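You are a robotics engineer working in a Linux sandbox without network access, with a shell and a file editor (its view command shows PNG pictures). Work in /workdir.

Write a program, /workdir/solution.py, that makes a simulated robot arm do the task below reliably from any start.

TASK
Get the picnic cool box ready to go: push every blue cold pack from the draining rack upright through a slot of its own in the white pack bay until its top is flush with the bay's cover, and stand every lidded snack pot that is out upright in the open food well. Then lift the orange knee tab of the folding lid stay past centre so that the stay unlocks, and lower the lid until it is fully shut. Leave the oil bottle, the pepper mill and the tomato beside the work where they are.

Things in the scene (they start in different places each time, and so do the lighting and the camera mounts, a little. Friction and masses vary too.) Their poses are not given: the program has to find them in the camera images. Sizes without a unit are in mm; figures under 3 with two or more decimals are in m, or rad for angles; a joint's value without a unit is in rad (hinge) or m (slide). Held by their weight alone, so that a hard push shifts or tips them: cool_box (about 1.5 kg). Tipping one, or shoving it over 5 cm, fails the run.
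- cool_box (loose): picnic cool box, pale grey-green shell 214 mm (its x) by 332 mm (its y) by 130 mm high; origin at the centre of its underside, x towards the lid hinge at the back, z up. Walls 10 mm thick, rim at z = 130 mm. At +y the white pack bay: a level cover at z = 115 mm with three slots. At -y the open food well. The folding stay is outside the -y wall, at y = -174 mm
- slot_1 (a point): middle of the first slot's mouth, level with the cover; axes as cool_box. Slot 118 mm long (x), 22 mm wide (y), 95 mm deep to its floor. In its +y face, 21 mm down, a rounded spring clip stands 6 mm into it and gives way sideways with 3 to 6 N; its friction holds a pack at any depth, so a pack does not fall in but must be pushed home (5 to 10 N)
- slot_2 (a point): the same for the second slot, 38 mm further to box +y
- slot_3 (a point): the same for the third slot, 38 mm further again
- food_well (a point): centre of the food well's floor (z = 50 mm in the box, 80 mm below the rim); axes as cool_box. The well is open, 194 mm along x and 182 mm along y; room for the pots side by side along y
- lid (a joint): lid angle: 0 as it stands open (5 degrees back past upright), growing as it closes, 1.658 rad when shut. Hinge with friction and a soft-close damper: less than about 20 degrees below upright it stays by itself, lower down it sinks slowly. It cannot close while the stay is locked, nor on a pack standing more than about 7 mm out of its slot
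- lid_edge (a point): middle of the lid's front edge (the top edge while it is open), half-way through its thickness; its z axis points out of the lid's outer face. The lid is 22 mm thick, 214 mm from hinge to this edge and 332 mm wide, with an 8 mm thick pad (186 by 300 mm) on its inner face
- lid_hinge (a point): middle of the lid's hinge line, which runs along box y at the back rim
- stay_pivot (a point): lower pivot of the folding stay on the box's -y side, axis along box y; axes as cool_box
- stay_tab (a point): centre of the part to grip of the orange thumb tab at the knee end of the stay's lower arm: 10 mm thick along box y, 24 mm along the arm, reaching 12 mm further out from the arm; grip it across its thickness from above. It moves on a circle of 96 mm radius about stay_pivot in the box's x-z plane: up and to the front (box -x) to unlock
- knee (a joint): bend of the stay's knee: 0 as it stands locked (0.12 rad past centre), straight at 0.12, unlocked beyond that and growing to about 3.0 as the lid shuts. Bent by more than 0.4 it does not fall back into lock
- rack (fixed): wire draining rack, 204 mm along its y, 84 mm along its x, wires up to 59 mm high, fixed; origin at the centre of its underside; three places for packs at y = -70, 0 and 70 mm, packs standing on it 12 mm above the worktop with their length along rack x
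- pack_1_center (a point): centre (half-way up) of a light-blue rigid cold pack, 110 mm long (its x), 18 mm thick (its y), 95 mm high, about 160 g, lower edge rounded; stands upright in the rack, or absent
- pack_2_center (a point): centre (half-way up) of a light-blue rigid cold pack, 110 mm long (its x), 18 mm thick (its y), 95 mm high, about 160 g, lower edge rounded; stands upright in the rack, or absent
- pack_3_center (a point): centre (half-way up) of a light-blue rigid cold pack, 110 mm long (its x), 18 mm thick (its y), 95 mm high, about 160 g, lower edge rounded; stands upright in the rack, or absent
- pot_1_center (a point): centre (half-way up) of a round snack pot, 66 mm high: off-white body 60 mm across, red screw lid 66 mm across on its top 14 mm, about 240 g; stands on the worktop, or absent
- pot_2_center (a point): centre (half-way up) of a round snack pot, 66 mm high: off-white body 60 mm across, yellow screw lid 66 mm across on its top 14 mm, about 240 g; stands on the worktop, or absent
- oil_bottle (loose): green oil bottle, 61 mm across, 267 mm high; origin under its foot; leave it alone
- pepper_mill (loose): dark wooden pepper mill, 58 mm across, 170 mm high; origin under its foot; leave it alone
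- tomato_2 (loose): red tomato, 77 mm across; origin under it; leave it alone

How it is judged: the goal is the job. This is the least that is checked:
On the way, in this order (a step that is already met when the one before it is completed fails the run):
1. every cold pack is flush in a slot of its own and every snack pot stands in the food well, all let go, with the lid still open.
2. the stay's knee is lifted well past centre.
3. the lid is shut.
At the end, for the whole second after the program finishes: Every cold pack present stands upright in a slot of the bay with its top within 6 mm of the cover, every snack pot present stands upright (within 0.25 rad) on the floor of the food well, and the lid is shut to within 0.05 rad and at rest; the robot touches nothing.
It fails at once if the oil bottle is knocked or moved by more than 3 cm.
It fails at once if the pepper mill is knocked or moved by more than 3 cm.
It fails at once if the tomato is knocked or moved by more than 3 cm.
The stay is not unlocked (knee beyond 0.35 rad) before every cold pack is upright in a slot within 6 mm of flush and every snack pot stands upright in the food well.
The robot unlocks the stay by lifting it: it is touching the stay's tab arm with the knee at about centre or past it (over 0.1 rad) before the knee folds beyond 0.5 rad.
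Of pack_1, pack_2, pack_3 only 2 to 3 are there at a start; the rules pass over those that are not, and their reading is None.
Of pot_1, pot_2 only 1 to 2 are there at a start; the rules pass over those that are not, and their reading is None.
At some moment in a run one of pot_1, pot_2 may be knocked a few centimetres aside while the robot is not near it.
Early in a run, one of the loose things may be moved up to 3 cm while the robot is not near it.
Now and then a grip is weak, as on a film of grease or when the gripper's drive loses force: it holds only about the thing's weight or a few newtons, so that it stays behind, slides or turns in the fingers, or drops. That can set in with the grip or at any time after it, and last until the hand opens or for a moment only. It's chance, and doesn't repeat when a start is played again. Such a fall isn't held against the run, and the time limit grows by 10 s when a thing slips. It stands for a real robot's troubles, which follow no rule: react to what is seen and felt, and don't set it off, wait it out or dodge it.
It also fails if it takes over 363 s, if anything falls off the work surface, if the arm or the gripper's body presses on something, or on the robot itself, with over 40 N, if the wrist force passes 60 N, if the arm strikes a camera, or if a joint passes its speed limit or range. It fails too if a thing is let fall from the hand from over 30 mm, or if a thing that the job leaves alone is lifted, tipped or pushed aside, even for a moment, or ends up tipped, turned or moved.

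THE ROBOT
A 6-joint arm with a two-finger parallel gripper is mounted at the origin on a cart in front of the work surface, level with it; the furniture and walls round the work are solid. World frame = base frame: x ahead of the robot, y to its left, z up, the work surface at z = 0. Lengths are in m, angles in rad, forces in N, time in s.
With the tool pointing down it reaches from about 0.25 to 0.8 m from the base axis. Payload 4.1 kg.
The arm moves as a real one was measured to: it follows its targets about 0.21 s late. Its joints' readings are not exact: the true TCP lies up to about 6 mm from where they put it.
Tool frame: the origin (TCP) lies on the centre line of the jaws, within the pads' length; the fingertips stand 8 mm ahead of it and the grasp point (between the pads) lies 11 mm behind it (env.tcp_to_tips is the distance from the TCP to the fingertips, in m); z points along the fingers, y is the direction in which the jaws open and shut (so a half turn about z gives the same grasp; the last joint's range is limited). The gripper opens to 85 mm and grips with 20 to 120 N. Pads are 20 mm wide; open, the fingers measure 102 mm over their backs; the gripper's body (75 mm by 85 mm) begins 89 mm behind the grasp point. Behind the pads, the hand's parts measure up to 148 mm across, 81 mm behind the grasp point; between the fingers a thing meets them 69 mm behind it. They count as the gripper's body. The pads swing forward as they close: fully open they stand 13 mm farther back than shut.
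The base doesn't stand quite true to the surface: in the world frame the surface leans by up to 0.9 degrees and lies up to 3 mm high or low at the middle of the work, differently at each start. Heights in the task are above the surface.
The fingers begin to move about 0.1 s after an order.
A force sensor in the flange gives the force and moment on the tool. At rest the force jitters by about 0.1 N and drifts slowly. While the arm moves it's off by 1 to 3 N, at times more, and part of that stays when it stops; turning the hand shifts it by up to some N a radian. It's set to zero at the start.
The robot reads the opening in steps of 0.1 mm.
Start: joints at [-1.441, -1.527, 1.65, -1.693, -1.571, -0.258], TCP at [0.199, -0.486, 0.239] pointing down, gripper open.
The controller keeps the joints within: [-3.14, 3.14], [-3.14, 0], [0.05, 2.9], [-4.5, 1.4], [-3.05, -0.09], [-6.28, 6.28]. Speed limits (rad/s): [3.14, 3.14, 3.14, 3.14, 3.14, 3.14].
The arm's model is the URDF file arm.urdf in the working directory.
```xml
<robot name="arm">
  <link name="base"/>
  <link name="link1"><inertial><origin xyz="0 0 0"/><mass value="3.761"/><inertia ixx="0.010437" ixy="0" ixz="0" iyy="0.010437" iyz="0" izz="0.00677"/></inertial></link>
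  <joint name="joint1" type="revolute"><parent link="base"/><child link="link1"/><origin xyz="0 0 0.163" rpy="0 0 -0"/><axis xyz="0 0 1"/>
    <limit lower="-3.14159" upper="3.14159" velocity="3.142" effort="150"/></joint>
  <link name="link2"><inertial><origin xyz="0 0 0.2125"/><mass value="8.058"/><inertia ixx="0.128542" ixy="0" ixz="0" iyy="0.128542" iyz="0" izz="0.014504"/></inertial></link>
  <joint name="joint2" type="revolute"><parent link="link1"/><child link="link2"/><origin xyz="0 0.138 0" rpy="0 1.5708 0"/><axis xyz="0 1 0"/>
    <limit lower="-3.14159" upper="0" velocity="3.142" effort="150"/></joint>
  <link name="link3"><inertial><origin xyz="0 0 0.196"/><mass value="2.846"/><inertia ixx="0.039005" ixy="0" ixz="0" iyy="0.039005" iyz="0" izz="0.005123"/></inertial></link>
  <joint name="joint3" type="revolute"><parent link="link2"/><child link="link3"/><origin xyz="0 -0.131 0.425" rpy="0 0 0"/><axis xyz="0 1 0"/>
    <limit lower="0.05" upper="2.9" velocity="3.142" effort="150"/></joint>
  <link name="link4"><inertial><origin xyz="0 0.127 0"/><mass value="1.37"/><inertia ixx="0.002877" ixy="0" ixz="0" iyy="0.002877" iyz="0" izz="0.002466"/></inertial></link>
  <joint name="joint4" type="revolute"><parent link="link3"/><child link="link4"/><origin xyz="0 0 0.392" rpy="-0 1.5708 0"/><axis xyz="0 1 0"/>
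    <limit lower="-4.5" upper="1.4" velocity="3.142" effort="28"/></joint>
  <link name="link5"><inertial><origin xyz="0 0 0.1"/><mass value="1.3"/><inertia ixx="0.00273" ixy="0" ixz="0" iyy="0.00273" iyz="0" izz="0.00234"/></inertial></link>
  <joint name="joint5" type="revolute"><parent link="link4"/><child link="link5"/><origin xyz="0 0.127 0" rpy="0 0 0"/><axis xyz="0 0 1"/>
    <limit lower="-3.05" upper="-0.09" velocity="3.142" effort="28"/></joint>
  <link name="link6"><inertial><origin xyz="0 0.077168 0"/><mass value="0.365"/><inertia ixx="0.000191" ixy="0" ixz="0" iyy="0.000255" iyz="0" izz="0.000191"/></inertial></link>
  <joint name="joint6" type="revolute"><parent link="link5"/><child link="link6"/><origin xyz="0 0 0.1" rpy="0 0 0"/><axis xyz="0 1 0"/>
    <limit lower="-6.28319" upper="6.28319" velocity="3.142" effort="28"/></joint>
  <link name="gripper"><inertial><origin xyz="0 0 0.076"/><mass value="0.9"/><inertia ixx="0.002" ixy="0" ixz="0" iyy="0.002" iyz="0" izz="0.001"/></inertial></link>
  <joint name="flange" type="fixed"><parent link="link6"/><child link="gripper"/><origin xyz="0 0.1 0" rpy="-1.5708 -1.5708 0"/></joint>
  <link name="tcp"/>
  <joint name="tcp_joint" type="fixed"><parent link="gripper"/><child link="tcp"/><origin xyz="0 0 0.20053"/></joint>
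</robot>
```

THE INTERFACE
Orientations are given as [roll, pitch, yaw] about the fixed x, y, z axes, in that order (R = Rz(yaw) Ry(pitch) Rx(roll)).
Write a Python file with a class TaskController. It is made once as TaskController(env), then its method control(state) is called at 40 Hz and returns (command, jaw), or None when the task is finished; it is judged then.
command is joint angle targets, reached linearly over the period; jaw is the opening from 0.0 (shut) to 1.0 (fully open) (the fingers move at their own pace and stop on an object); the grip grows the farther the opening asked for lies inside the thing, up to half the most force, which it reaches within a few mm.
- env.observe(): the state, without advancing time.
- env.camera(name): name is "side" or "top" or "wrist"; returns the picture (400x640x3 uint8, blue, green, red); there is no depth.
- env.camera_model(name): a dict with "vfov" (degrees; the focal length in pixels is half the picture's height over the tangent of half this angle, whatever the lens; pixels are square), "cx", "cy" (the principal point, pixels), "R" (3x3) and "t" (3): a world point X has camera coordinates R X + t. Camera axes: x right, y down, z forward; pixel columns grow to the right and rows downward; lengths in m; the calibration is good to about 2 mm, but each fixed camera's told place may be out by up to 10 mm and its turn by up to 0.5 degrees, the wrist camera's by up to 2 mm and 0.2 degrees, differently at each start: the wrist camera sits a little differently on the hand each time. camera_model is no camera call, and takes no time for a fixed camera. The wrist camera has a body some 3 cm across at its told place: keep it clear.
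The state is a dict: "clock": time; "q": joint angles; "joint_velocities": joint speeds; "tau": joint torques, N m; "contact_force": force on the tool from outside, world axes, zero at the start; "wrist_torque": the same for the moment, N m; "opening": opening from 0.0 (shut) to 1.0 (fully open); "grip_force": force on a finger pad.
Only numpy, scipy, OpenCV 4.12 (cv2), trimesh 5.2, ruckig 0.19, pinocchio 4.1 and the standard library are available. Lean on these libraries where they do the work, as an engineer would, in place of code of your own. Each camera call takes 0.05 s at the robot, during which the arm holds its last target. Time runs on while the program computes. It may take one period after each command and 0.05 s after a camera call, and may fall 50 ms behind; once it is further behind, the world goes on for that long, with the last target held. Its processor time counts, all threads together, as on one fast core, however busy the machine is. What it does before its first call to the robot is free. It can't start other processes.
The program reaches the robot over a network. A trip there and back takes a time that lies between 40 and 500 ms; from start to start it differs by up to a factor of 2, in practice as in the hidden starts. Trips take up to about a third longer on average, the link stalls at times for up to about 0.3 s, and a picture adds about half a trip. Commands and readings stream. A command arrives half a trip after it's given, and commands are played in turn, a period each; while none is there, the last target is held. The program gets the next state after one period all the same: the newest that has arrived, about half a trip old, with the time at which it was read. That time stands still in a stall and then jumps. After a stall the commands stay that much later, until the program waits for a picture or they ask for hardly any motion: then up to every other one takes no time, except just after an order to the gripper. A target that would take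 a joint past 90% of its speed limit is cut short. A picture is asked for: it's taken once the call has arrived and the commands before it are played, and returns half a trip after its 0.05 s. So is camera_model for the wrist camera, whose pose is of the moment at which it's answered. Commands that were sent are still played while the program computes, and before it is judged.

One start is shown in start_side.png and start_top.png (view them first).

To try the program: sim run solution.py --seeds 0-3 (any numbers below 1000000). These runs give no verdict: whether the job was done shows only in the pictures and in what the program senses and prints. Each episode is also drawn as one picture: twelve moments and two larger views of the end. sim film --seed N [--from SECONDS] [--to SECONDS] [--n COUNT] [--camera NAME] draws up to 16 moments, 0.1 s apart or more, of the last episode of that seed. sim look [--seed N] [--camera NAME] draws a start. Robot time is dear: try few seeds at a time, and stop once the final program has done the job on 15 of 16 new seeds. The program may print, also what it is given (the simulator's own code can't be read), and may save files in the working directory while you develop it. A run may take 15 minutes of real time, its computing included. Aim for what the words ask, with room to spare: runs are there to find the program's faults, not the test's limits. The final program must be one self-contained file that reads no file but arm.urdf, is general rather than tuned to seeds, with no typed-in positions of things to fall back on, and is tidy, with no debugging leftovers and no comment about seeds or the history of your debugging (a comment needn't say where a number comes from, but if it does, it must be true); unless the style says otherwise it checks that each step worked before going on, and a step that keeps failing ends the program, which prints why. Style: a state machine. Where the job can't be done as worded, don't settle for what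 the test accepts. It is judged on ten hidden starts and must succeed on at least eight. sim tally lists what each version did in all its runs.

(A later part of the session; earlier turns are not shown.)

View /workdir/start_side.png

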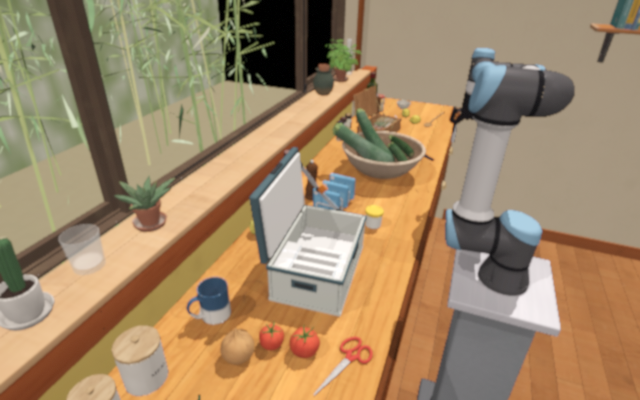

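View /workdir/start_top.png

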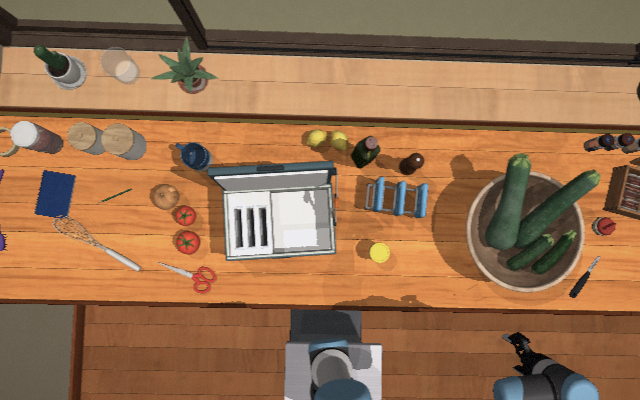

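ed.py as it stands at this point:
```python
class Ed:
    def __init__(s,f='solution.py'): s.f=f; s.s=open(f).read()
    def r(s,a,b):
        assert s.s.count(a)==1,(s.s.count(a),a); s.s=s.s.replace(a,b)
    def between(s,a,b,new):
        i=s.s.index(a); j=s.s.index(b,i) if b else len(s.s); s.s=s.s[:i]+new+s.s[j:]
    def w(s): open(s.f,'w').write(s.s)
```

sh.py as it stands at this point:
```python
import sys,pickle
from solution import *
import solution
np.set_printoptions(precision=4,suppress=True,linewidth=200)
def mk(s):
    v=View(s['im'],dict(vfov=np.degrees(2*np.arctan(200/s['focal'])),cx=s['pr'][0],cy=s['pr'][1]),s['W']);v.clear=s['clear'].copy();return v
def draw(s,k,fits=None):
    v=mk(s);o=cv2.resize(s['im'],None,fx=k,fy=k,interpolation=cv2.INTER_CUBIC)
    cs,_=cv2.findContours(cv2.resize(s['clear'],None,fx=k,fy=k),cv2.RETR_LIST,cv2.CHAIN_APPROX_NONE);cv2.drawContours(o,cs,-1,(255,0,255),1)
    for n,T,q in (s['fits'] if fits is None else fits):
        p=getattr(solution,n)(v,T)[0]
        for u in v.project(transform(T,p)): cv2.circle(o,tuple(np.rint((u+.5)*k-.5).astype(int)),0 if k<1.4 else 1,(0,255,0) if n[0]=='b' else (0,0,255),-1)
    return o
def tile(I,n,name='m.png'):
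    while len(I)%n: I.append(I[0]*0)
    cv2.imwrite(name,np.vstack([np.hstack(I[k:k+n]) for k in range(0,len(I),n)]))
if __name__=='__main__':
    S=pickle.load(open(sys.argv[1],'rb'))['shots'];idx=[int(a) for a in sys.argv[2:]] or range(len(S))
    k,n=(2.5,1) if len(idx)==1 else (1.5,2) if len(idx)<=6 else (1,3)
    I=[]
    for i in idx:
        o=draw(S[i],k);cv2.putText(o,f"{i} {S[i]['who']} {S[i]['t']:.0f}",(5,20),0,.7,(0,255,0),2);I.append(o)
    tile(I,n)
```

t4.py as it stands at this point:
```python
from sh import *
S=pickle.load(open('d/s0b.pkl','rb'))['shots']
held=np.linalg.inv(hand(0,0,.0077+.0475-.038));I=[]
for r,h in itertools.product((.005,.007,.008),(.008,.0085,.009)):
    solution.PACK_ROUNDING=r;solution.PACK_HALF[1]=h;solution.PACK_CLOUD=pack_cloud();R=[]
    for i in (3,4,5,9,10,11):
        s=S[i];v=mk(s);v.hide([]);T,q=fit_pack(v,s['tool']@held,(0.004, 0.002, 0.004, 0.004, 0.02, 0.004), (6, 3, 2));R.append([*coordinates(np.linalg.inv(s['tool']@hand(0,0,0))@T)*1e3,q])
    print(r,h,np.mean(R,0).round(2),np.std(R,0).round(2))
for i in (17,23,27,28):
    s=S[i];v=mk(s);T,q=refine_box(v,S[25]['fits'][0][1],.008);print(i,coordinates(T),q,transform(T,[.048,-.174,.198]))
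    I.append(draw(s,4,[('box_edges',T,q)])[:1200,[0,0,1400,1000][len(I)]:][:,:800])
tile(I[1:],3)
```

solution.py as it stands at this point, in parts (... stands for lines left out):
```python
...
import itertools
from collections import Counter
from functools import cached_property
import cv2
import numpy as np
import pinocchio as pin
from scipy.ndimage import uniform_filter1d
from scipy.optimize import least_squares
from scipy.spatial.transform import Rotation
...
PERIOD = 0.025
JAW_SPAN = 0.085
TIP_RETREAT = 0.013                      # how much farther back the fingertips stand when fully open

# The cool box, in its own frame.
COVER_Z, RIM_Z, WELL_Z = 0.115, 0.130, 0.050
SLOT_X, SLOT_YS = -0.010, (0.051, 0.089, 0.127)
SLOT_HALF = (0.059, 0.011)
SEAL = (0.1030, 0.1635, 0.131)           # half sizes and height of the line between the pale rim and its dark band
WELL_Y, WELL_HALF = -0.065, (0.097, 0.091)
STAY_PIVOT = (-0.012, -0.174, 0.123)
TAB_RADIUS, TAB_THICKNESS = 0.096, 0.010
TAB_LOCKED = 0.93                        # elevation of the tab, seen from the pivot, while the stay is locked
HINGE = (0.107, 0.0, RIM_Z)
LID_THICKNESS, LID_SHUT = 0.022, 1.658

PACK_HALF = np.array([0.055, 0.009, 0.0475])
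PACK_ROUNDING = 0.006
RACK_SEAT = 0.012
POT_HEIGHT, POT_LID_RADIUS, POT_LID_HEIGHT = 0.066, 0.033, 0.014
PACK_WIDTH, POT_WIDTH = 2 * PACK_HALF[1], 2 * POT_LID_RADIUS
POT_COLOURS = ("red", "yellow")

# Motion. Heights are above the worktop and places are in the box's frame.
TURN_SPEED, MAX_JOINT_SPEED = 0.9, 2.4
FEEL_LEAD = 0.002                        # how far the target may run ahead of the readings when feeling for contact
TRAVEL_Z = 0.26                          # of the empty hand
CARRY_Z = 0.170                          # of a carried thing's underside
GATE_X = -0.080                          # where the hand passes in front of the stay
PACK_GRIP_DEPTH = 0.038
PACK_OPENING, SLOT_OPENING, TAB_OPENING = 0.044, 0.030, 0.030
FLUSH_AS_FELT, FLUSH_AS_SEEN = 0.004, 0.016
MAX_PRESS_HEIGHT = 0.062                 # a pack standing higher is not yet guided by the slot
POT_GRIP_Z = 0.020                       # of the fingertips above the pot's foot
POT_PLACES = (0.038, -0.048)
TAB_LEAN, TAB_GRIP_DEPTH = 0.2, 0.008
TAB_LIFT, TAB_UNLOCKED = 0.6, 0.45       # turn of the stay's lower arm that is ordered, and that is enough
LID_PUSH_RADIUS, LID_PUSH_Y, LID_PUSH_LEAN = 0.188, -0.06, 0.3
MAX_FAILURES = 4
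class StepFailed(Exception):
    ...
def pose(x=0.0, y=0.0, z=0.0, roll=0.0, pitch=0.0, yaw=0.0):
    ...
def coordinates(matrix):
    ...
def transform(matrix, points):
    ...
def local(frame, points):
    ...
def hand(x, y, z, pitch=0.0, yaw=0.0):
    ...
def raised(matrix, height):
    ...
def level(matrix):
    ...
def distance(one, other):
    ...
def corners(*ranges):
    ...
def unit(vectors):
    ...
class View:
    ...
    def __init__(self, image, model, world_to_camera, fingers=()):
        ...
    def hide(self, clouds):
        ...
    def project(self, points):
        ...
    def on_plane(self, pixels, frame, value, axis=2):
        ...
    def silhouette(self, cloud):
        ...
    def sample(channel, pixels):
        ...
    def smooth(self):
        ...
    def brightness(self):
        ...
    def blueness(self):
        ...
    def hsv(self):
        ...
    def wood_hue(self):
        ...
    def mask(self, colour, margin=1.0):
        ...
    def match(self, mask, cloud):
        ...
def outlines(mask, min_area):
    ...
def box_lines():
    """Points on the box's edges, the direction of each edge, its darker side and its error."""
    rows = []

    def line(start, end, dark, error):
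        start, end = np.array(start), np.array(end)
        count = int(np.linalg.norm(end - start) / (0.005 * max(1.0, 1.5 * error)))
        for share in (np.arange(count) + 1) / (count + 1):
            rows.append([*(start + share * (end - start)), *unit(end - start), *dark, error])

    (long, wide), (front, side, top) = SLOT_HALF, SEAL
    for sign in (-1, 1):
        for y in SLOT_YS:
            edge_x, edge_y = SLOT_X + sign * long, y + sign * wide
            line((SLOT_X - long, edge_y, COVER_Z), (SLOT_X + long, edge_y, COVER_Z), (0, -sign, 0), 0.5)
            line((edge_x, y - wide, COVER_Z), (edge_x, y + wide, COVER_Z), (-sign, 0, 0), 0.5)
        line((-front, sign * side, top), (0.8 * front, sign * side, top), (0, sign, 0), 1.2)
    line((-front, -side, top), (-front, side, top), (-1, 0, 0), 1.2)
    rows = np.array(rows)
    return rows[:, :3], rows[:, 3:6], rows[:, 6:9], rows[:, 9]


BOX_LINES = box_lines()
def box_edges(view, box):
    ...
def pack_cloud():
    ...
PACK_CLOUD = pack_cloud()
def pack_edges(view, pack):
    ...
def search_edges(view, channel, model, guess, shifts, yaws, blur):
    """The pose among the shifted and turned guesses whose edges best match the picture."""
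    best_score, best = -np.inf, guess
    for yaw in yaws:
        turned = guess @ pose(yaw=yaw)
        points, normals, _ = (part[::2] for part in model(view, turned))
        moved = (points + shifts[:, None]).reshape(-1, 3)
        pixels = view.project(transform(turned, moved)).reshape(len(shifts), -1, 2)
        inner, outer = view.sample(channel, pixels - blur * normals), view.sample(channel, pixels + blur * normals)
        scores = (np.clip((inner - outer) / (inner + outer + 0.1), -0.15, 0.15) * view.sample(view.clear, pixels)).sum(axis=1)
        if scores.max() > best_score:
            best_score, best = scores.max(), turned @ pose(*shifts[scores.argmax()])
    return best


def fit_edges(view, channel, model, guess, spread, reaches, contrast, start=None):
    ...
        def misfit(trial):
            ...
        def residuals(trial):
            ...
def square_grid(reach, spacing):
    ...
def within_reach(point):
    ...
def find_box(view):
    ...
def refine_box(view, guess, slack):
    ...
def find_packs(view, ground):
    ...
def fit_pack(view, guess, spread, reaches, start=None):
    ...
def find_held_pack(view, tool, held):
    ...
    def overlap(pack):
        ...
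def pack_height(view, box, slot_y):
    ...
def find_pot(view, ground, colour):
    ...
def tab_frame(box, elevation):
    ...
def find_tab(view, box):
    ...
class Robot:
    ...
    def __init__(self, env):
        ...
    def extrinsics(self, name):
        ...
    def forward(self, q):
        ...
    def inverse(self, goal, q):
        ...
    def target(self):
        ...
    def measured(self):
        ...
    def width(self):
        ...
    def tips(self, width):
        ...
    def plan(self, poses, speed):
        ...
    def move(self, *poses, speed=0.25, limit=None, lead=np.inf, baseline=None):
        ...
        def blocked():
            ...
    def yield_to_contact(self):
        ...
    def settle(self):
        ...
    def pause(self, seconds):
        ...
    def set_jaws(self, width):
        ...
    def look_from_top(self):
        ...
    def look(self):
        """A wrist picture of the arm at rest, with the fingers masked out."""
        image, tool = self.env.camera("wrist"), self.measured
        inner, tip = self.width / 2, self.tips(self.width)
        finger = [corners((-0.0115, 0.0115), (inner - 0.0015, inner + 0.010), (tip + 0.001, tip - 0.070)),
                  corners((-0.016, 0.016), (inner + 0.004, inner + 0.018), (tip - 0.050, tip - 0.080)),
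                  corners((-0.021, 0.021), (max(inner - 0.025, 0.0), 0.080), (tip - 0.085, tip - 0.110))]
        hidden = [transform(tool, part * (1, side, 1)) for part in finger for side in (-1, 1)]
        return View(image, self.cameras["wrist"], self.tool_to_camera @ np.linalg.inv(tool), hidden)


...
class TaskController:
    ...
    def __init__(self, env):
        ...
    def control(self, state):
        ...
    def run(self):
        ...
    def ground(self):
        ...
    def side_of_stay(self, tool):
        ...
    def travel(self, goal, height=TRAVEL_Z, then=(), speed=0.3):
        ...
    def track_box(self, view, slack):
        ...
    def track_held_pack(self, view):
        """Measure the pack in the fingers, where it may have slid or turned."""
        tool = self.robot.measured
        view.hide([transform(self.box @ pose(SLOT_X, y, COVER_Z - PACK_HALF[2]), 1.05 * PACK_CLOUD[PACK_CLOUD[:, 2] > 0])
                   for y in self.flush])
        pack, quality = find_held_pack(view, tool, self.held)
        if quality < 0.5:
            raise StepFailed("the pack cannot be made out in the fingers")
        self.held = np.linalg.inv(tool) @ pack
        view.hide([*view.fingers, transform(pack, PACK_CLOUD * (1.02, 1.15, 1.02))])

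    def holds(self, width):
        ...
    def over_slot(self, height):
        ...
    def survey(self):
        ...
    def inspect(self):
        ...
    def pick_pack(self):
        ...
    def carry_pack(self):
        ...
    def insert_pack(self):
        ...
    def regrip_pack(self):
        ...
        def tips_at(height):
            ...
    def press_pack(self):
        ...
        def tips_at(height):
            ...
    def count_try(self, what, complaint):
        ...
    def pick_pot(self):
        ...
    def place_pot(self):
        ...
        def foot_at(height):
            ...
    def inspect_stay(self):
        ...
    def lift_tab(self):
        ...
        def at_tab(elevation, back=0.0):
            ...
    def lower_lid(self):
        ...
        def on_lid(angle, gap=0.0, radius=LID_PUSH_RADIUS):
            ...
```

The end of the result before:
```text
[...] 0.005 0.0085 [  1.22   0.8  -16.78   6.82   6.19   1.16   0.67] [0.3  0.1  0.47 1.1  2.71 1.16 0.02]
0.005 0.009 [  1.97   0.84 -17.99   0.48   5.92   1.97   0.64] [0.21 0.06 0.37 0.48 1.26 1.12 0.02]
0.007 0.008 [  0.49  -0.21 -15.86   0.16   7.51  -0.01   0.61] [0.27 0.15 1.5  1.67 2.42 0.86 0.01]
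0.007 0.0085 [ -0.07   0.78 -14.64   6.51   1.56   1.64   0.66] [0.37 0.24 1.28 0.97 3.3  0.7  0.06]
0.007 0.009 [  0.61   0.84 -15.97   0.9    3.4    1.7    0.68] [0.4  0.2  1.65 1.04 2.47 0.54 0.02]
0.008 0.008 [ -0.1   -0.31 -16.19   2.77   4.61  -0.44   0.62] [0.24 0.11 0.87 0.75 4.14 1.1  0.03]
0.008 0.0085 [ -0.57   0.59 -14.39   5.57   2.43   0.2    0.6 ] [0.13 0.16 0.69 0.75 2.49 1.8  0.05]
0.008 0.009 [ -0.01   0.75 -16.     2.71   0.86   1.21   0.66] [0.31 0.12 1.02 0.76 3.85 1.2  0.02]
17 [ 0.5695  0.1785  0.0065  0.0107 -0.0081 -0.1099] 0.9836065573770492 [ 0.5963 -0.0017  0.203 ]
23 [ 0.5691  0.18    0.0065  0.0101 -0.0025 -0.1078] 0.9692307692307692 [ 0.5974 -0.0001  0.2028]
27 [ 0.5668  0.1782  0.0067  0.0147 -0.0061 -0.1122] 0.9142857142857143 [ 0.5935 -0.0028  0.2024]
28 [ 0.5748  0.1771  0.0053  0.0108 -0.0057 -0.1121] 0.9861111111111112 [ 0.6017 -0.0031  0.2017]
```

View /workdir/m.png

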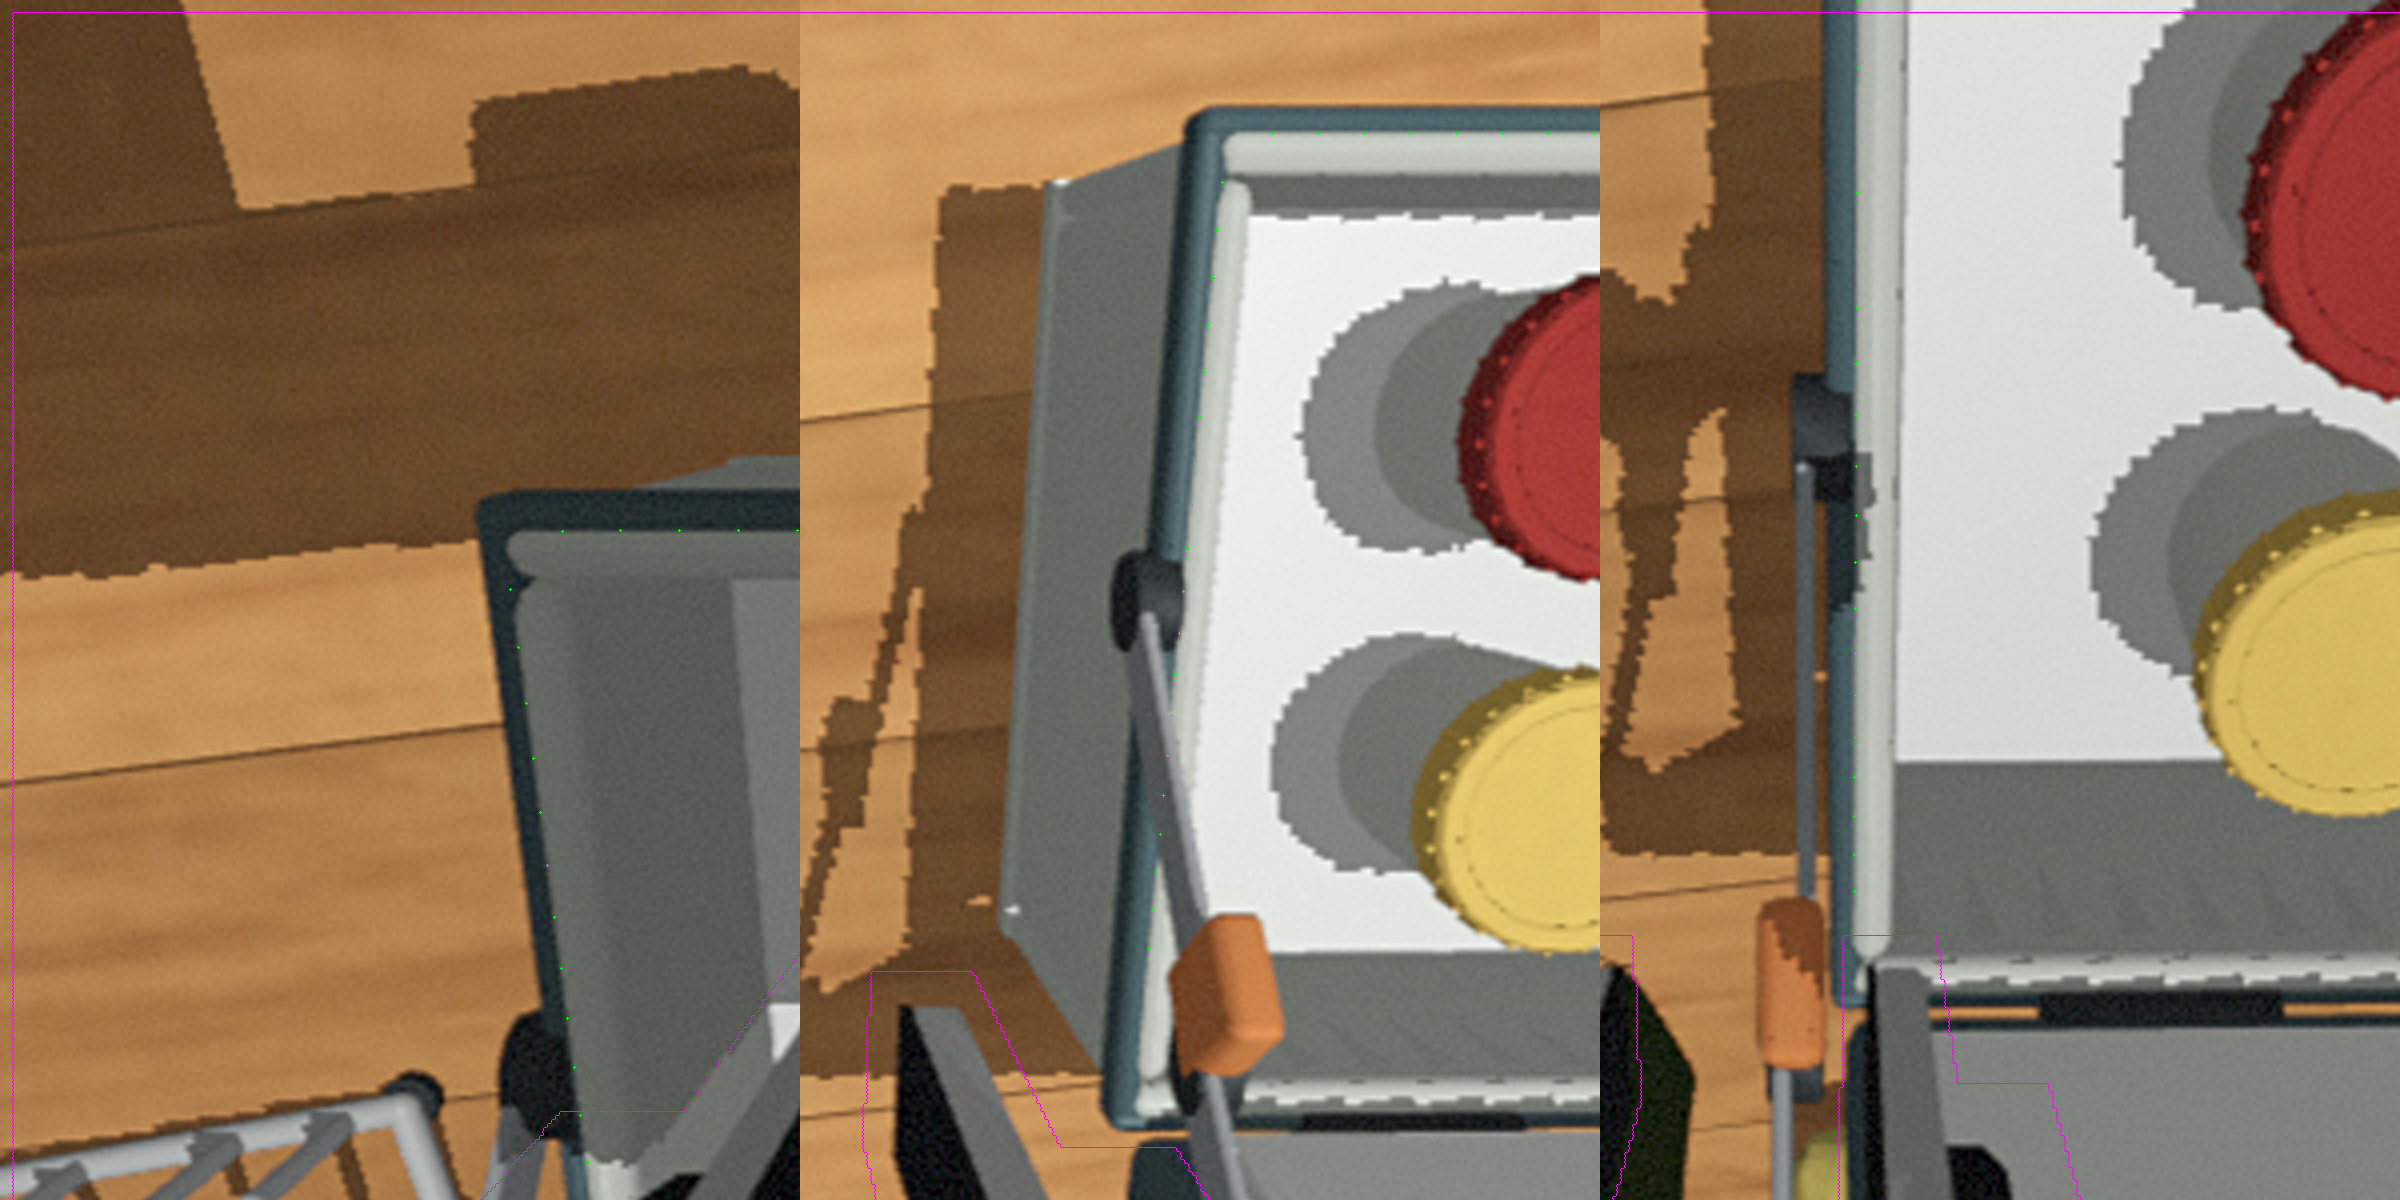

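```bash
cd /workdir; python - <<'E'
from ed import Ed
e=Ed()
e.r("PACK_ROUNDING = 0.006","PACK_ROUNDING = 0.007")
e.r("WELL_Y, WELL_HALF","BAND = (0.1090, 0.1700, 0.126)           # the same for the band's outer edge\nWELL_Y, WELL_HALF")
e.r("    (long, wide), (front, side, top) = SLOT_HALF, SEAL\n","    long, wide = SLOT_HALF\n")
e.between("        line((-front, sign * side, top)","    rows = np.array(rows)",'''    for (front, side, top), outward, error in ((SEAL, 1, 1.0), (BAND, -1, 2.0)):
        line((-front, -side, top), (-front, side, top), (-outward, 0, 0), error)
        for sign in (-1, 1):
            line((-front, sign * side, top), (0.8 * front, sign * side, top), (0, sign * outward, 0), error)
''')
e.r("(0.005 * max(1.0, 1.5 * error))","(0.005 * max(1.0, 1.2 * error))")
e.r("-0.15, 0.15)","-0.25, 0.25)")
e.r("hidden = [transform(tool, part * (1, side, 1)) for part in finger for side in (-1, 1)]","fingers = [transform(tool, part * (1, side, 1)) for side in (1, -1) for part in finger]")
e.r("np.linalg.inv(tool), hidden)","np.linalg.inv(tool), fingers)")
e.r('''        view.hide([transform(self.box @ pose(SLOT_X, y, COVER_Z - PACK_HALF[2]), 1.05 * PACK_CLOUD[PACK_CLOUD[:, 2] > 0])
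                   for y in self.flush])
''','''        top = 1.05 * PACK_CLOUD[PACK_CLOUD[:, 2] > 0]
        others = [transform(self.box @ pose(SLOT_X, y, COVER_Z - PACK_HALF[2]), top) for y in self.flush]
        view.hide(others + view.fingers[:len(view.fingers) // 2])    # only the camera's finger covers the pack
''')
e.w()
E
cat > t4.py <<'E'
from sh import *
from scipy.optimize import minimize
S=pickle.load(open('d/s0b.pkl','rb'))['shots']
B={}
for i in (17,23,26,27,28):
    s=S[i];v=mk(s);T,q=refine_box(v,S[25]['fits'][0][1],.008);print(i,coordinates(T),q,transform(T,[.048,-.174,.198]),find_tab(v,T));B[i]=T
for i in (1,4,5,7,10,25):
    s=S[i];v=mk(s);T,q=refine_box(v,s['box'],.036 if i==1 else .004);print(i,coordinates(T),q)
# pivot and tab by hand-picked pixels
obs={'piv':{17:(1394-1280,541-400),27:(436,149),28:((1820-1600+1000)/4,432/4)},'tab':{17:(1331-1280,682-400),27:((1226-800+1400)/4,993/4),28:((1790-1600+1000)/4,982/4)}}
for k,o in obs.items():
    r=least_squares(lambda X:np.concatenate([(mk(S[i]).project(transform(B[i],X))-u)*(1,0.1 if i==28 else 1) for i,u in o.items()]),[0,-.174,.15]);print(k,r.x,r.fun)
I=[]
for i,(a,b) in ((17,(0,100)),(27,(370,100)),(28,(220,100))):
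    s=S[i];v=mk(s);o=cv2.resize(s['im'],None,fx=4,fy=4,interpolation=cv2.INTER_CUBIC)
    F=tab_frame(B[i],TAB_LOCKED)
    for P,c in ((corners((TAB_RADIUS - 0.012, TAB_RADIUS + 0.010), (-0.005, 0.005), (-0.016, 0.008)),(0,255,0)),([[0,0,0],[TAB_RADIUS,0,0]],(255,0,0))):
        for u in v.project(transform(F,P)): cv2.circle(o,tuple(np.rint((u+.5)*4-.5).astype(int)),3,c,-1)
    I.append(o[b*4:b*4+950,a*4:a*4+600])
tile(I,3)
E
python t4.py
```

View /workdir/m.png

```text
17 [ 0.5694  0.1786  0.0064  0.011  -0.007  -0.1096] 0.9571428571428572 [ 0.5965 -0.0017  0.2028] 1.912499999999999
23 [ 0.5691  0.18    0.0065  0.01   -0.0023 -0.108 ] 0.9477611940298507 [ 0.5974 -0.0001  0.2029] 2.1674999999999986
26 [ 0.5665  0.1781  0.0069  0.0149 -0.0055 -0.1108] 0.927710843373494 [ 0.5936 -0.0029  0.2026] 0.96
27 [ 0.5667  0.1781  0.0069  0.0144 -0.0063 -0.111 ] 0.9382716049382716 [ 0.5936 -0.0028  0.2027] 0.96
28 [ 0.5673  0.1781  0.0052  0.012  -0.007  -0.1121] 0.9325842696629213 [ 0.5939 -0.0024  0.2014] 1.5484615384615377
1 [ 0.5713  0.1759  0.0071  0.008   0.0003 -0.1044] 0.9719298245614035
4 [ 0.5712  0.1761  0.0075  0.0086  0.0007 -0.1036] 0.7777777777777778
5 [ 0.5712  0.1767  0.008   0.0088  0.0004 -0.1056] 0.8304347826086956
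7 [ 0.5713  0.1779  0.0072  0.0111  0.0003 -0.1069] 0.962457337883959
10 [ 0.5713  0.1779  0.0072  0.0111  0.0003 -0.1069] 0.839344262295082
25 [ 0.572   0.1787  0.0067  0.0079 -0.005  -0.1085] 0.9795221843003413
piv [-0.0119 -0.17    0.1298] [ 0.4443 -1.1582  0.7431  1.5922 -1.091   0.0396]
tab [ 0.0453 -0.1733  0.2029] [-0.0602 -0.2121 -0.0571  0.3387  0.1244 -0.2313]
```

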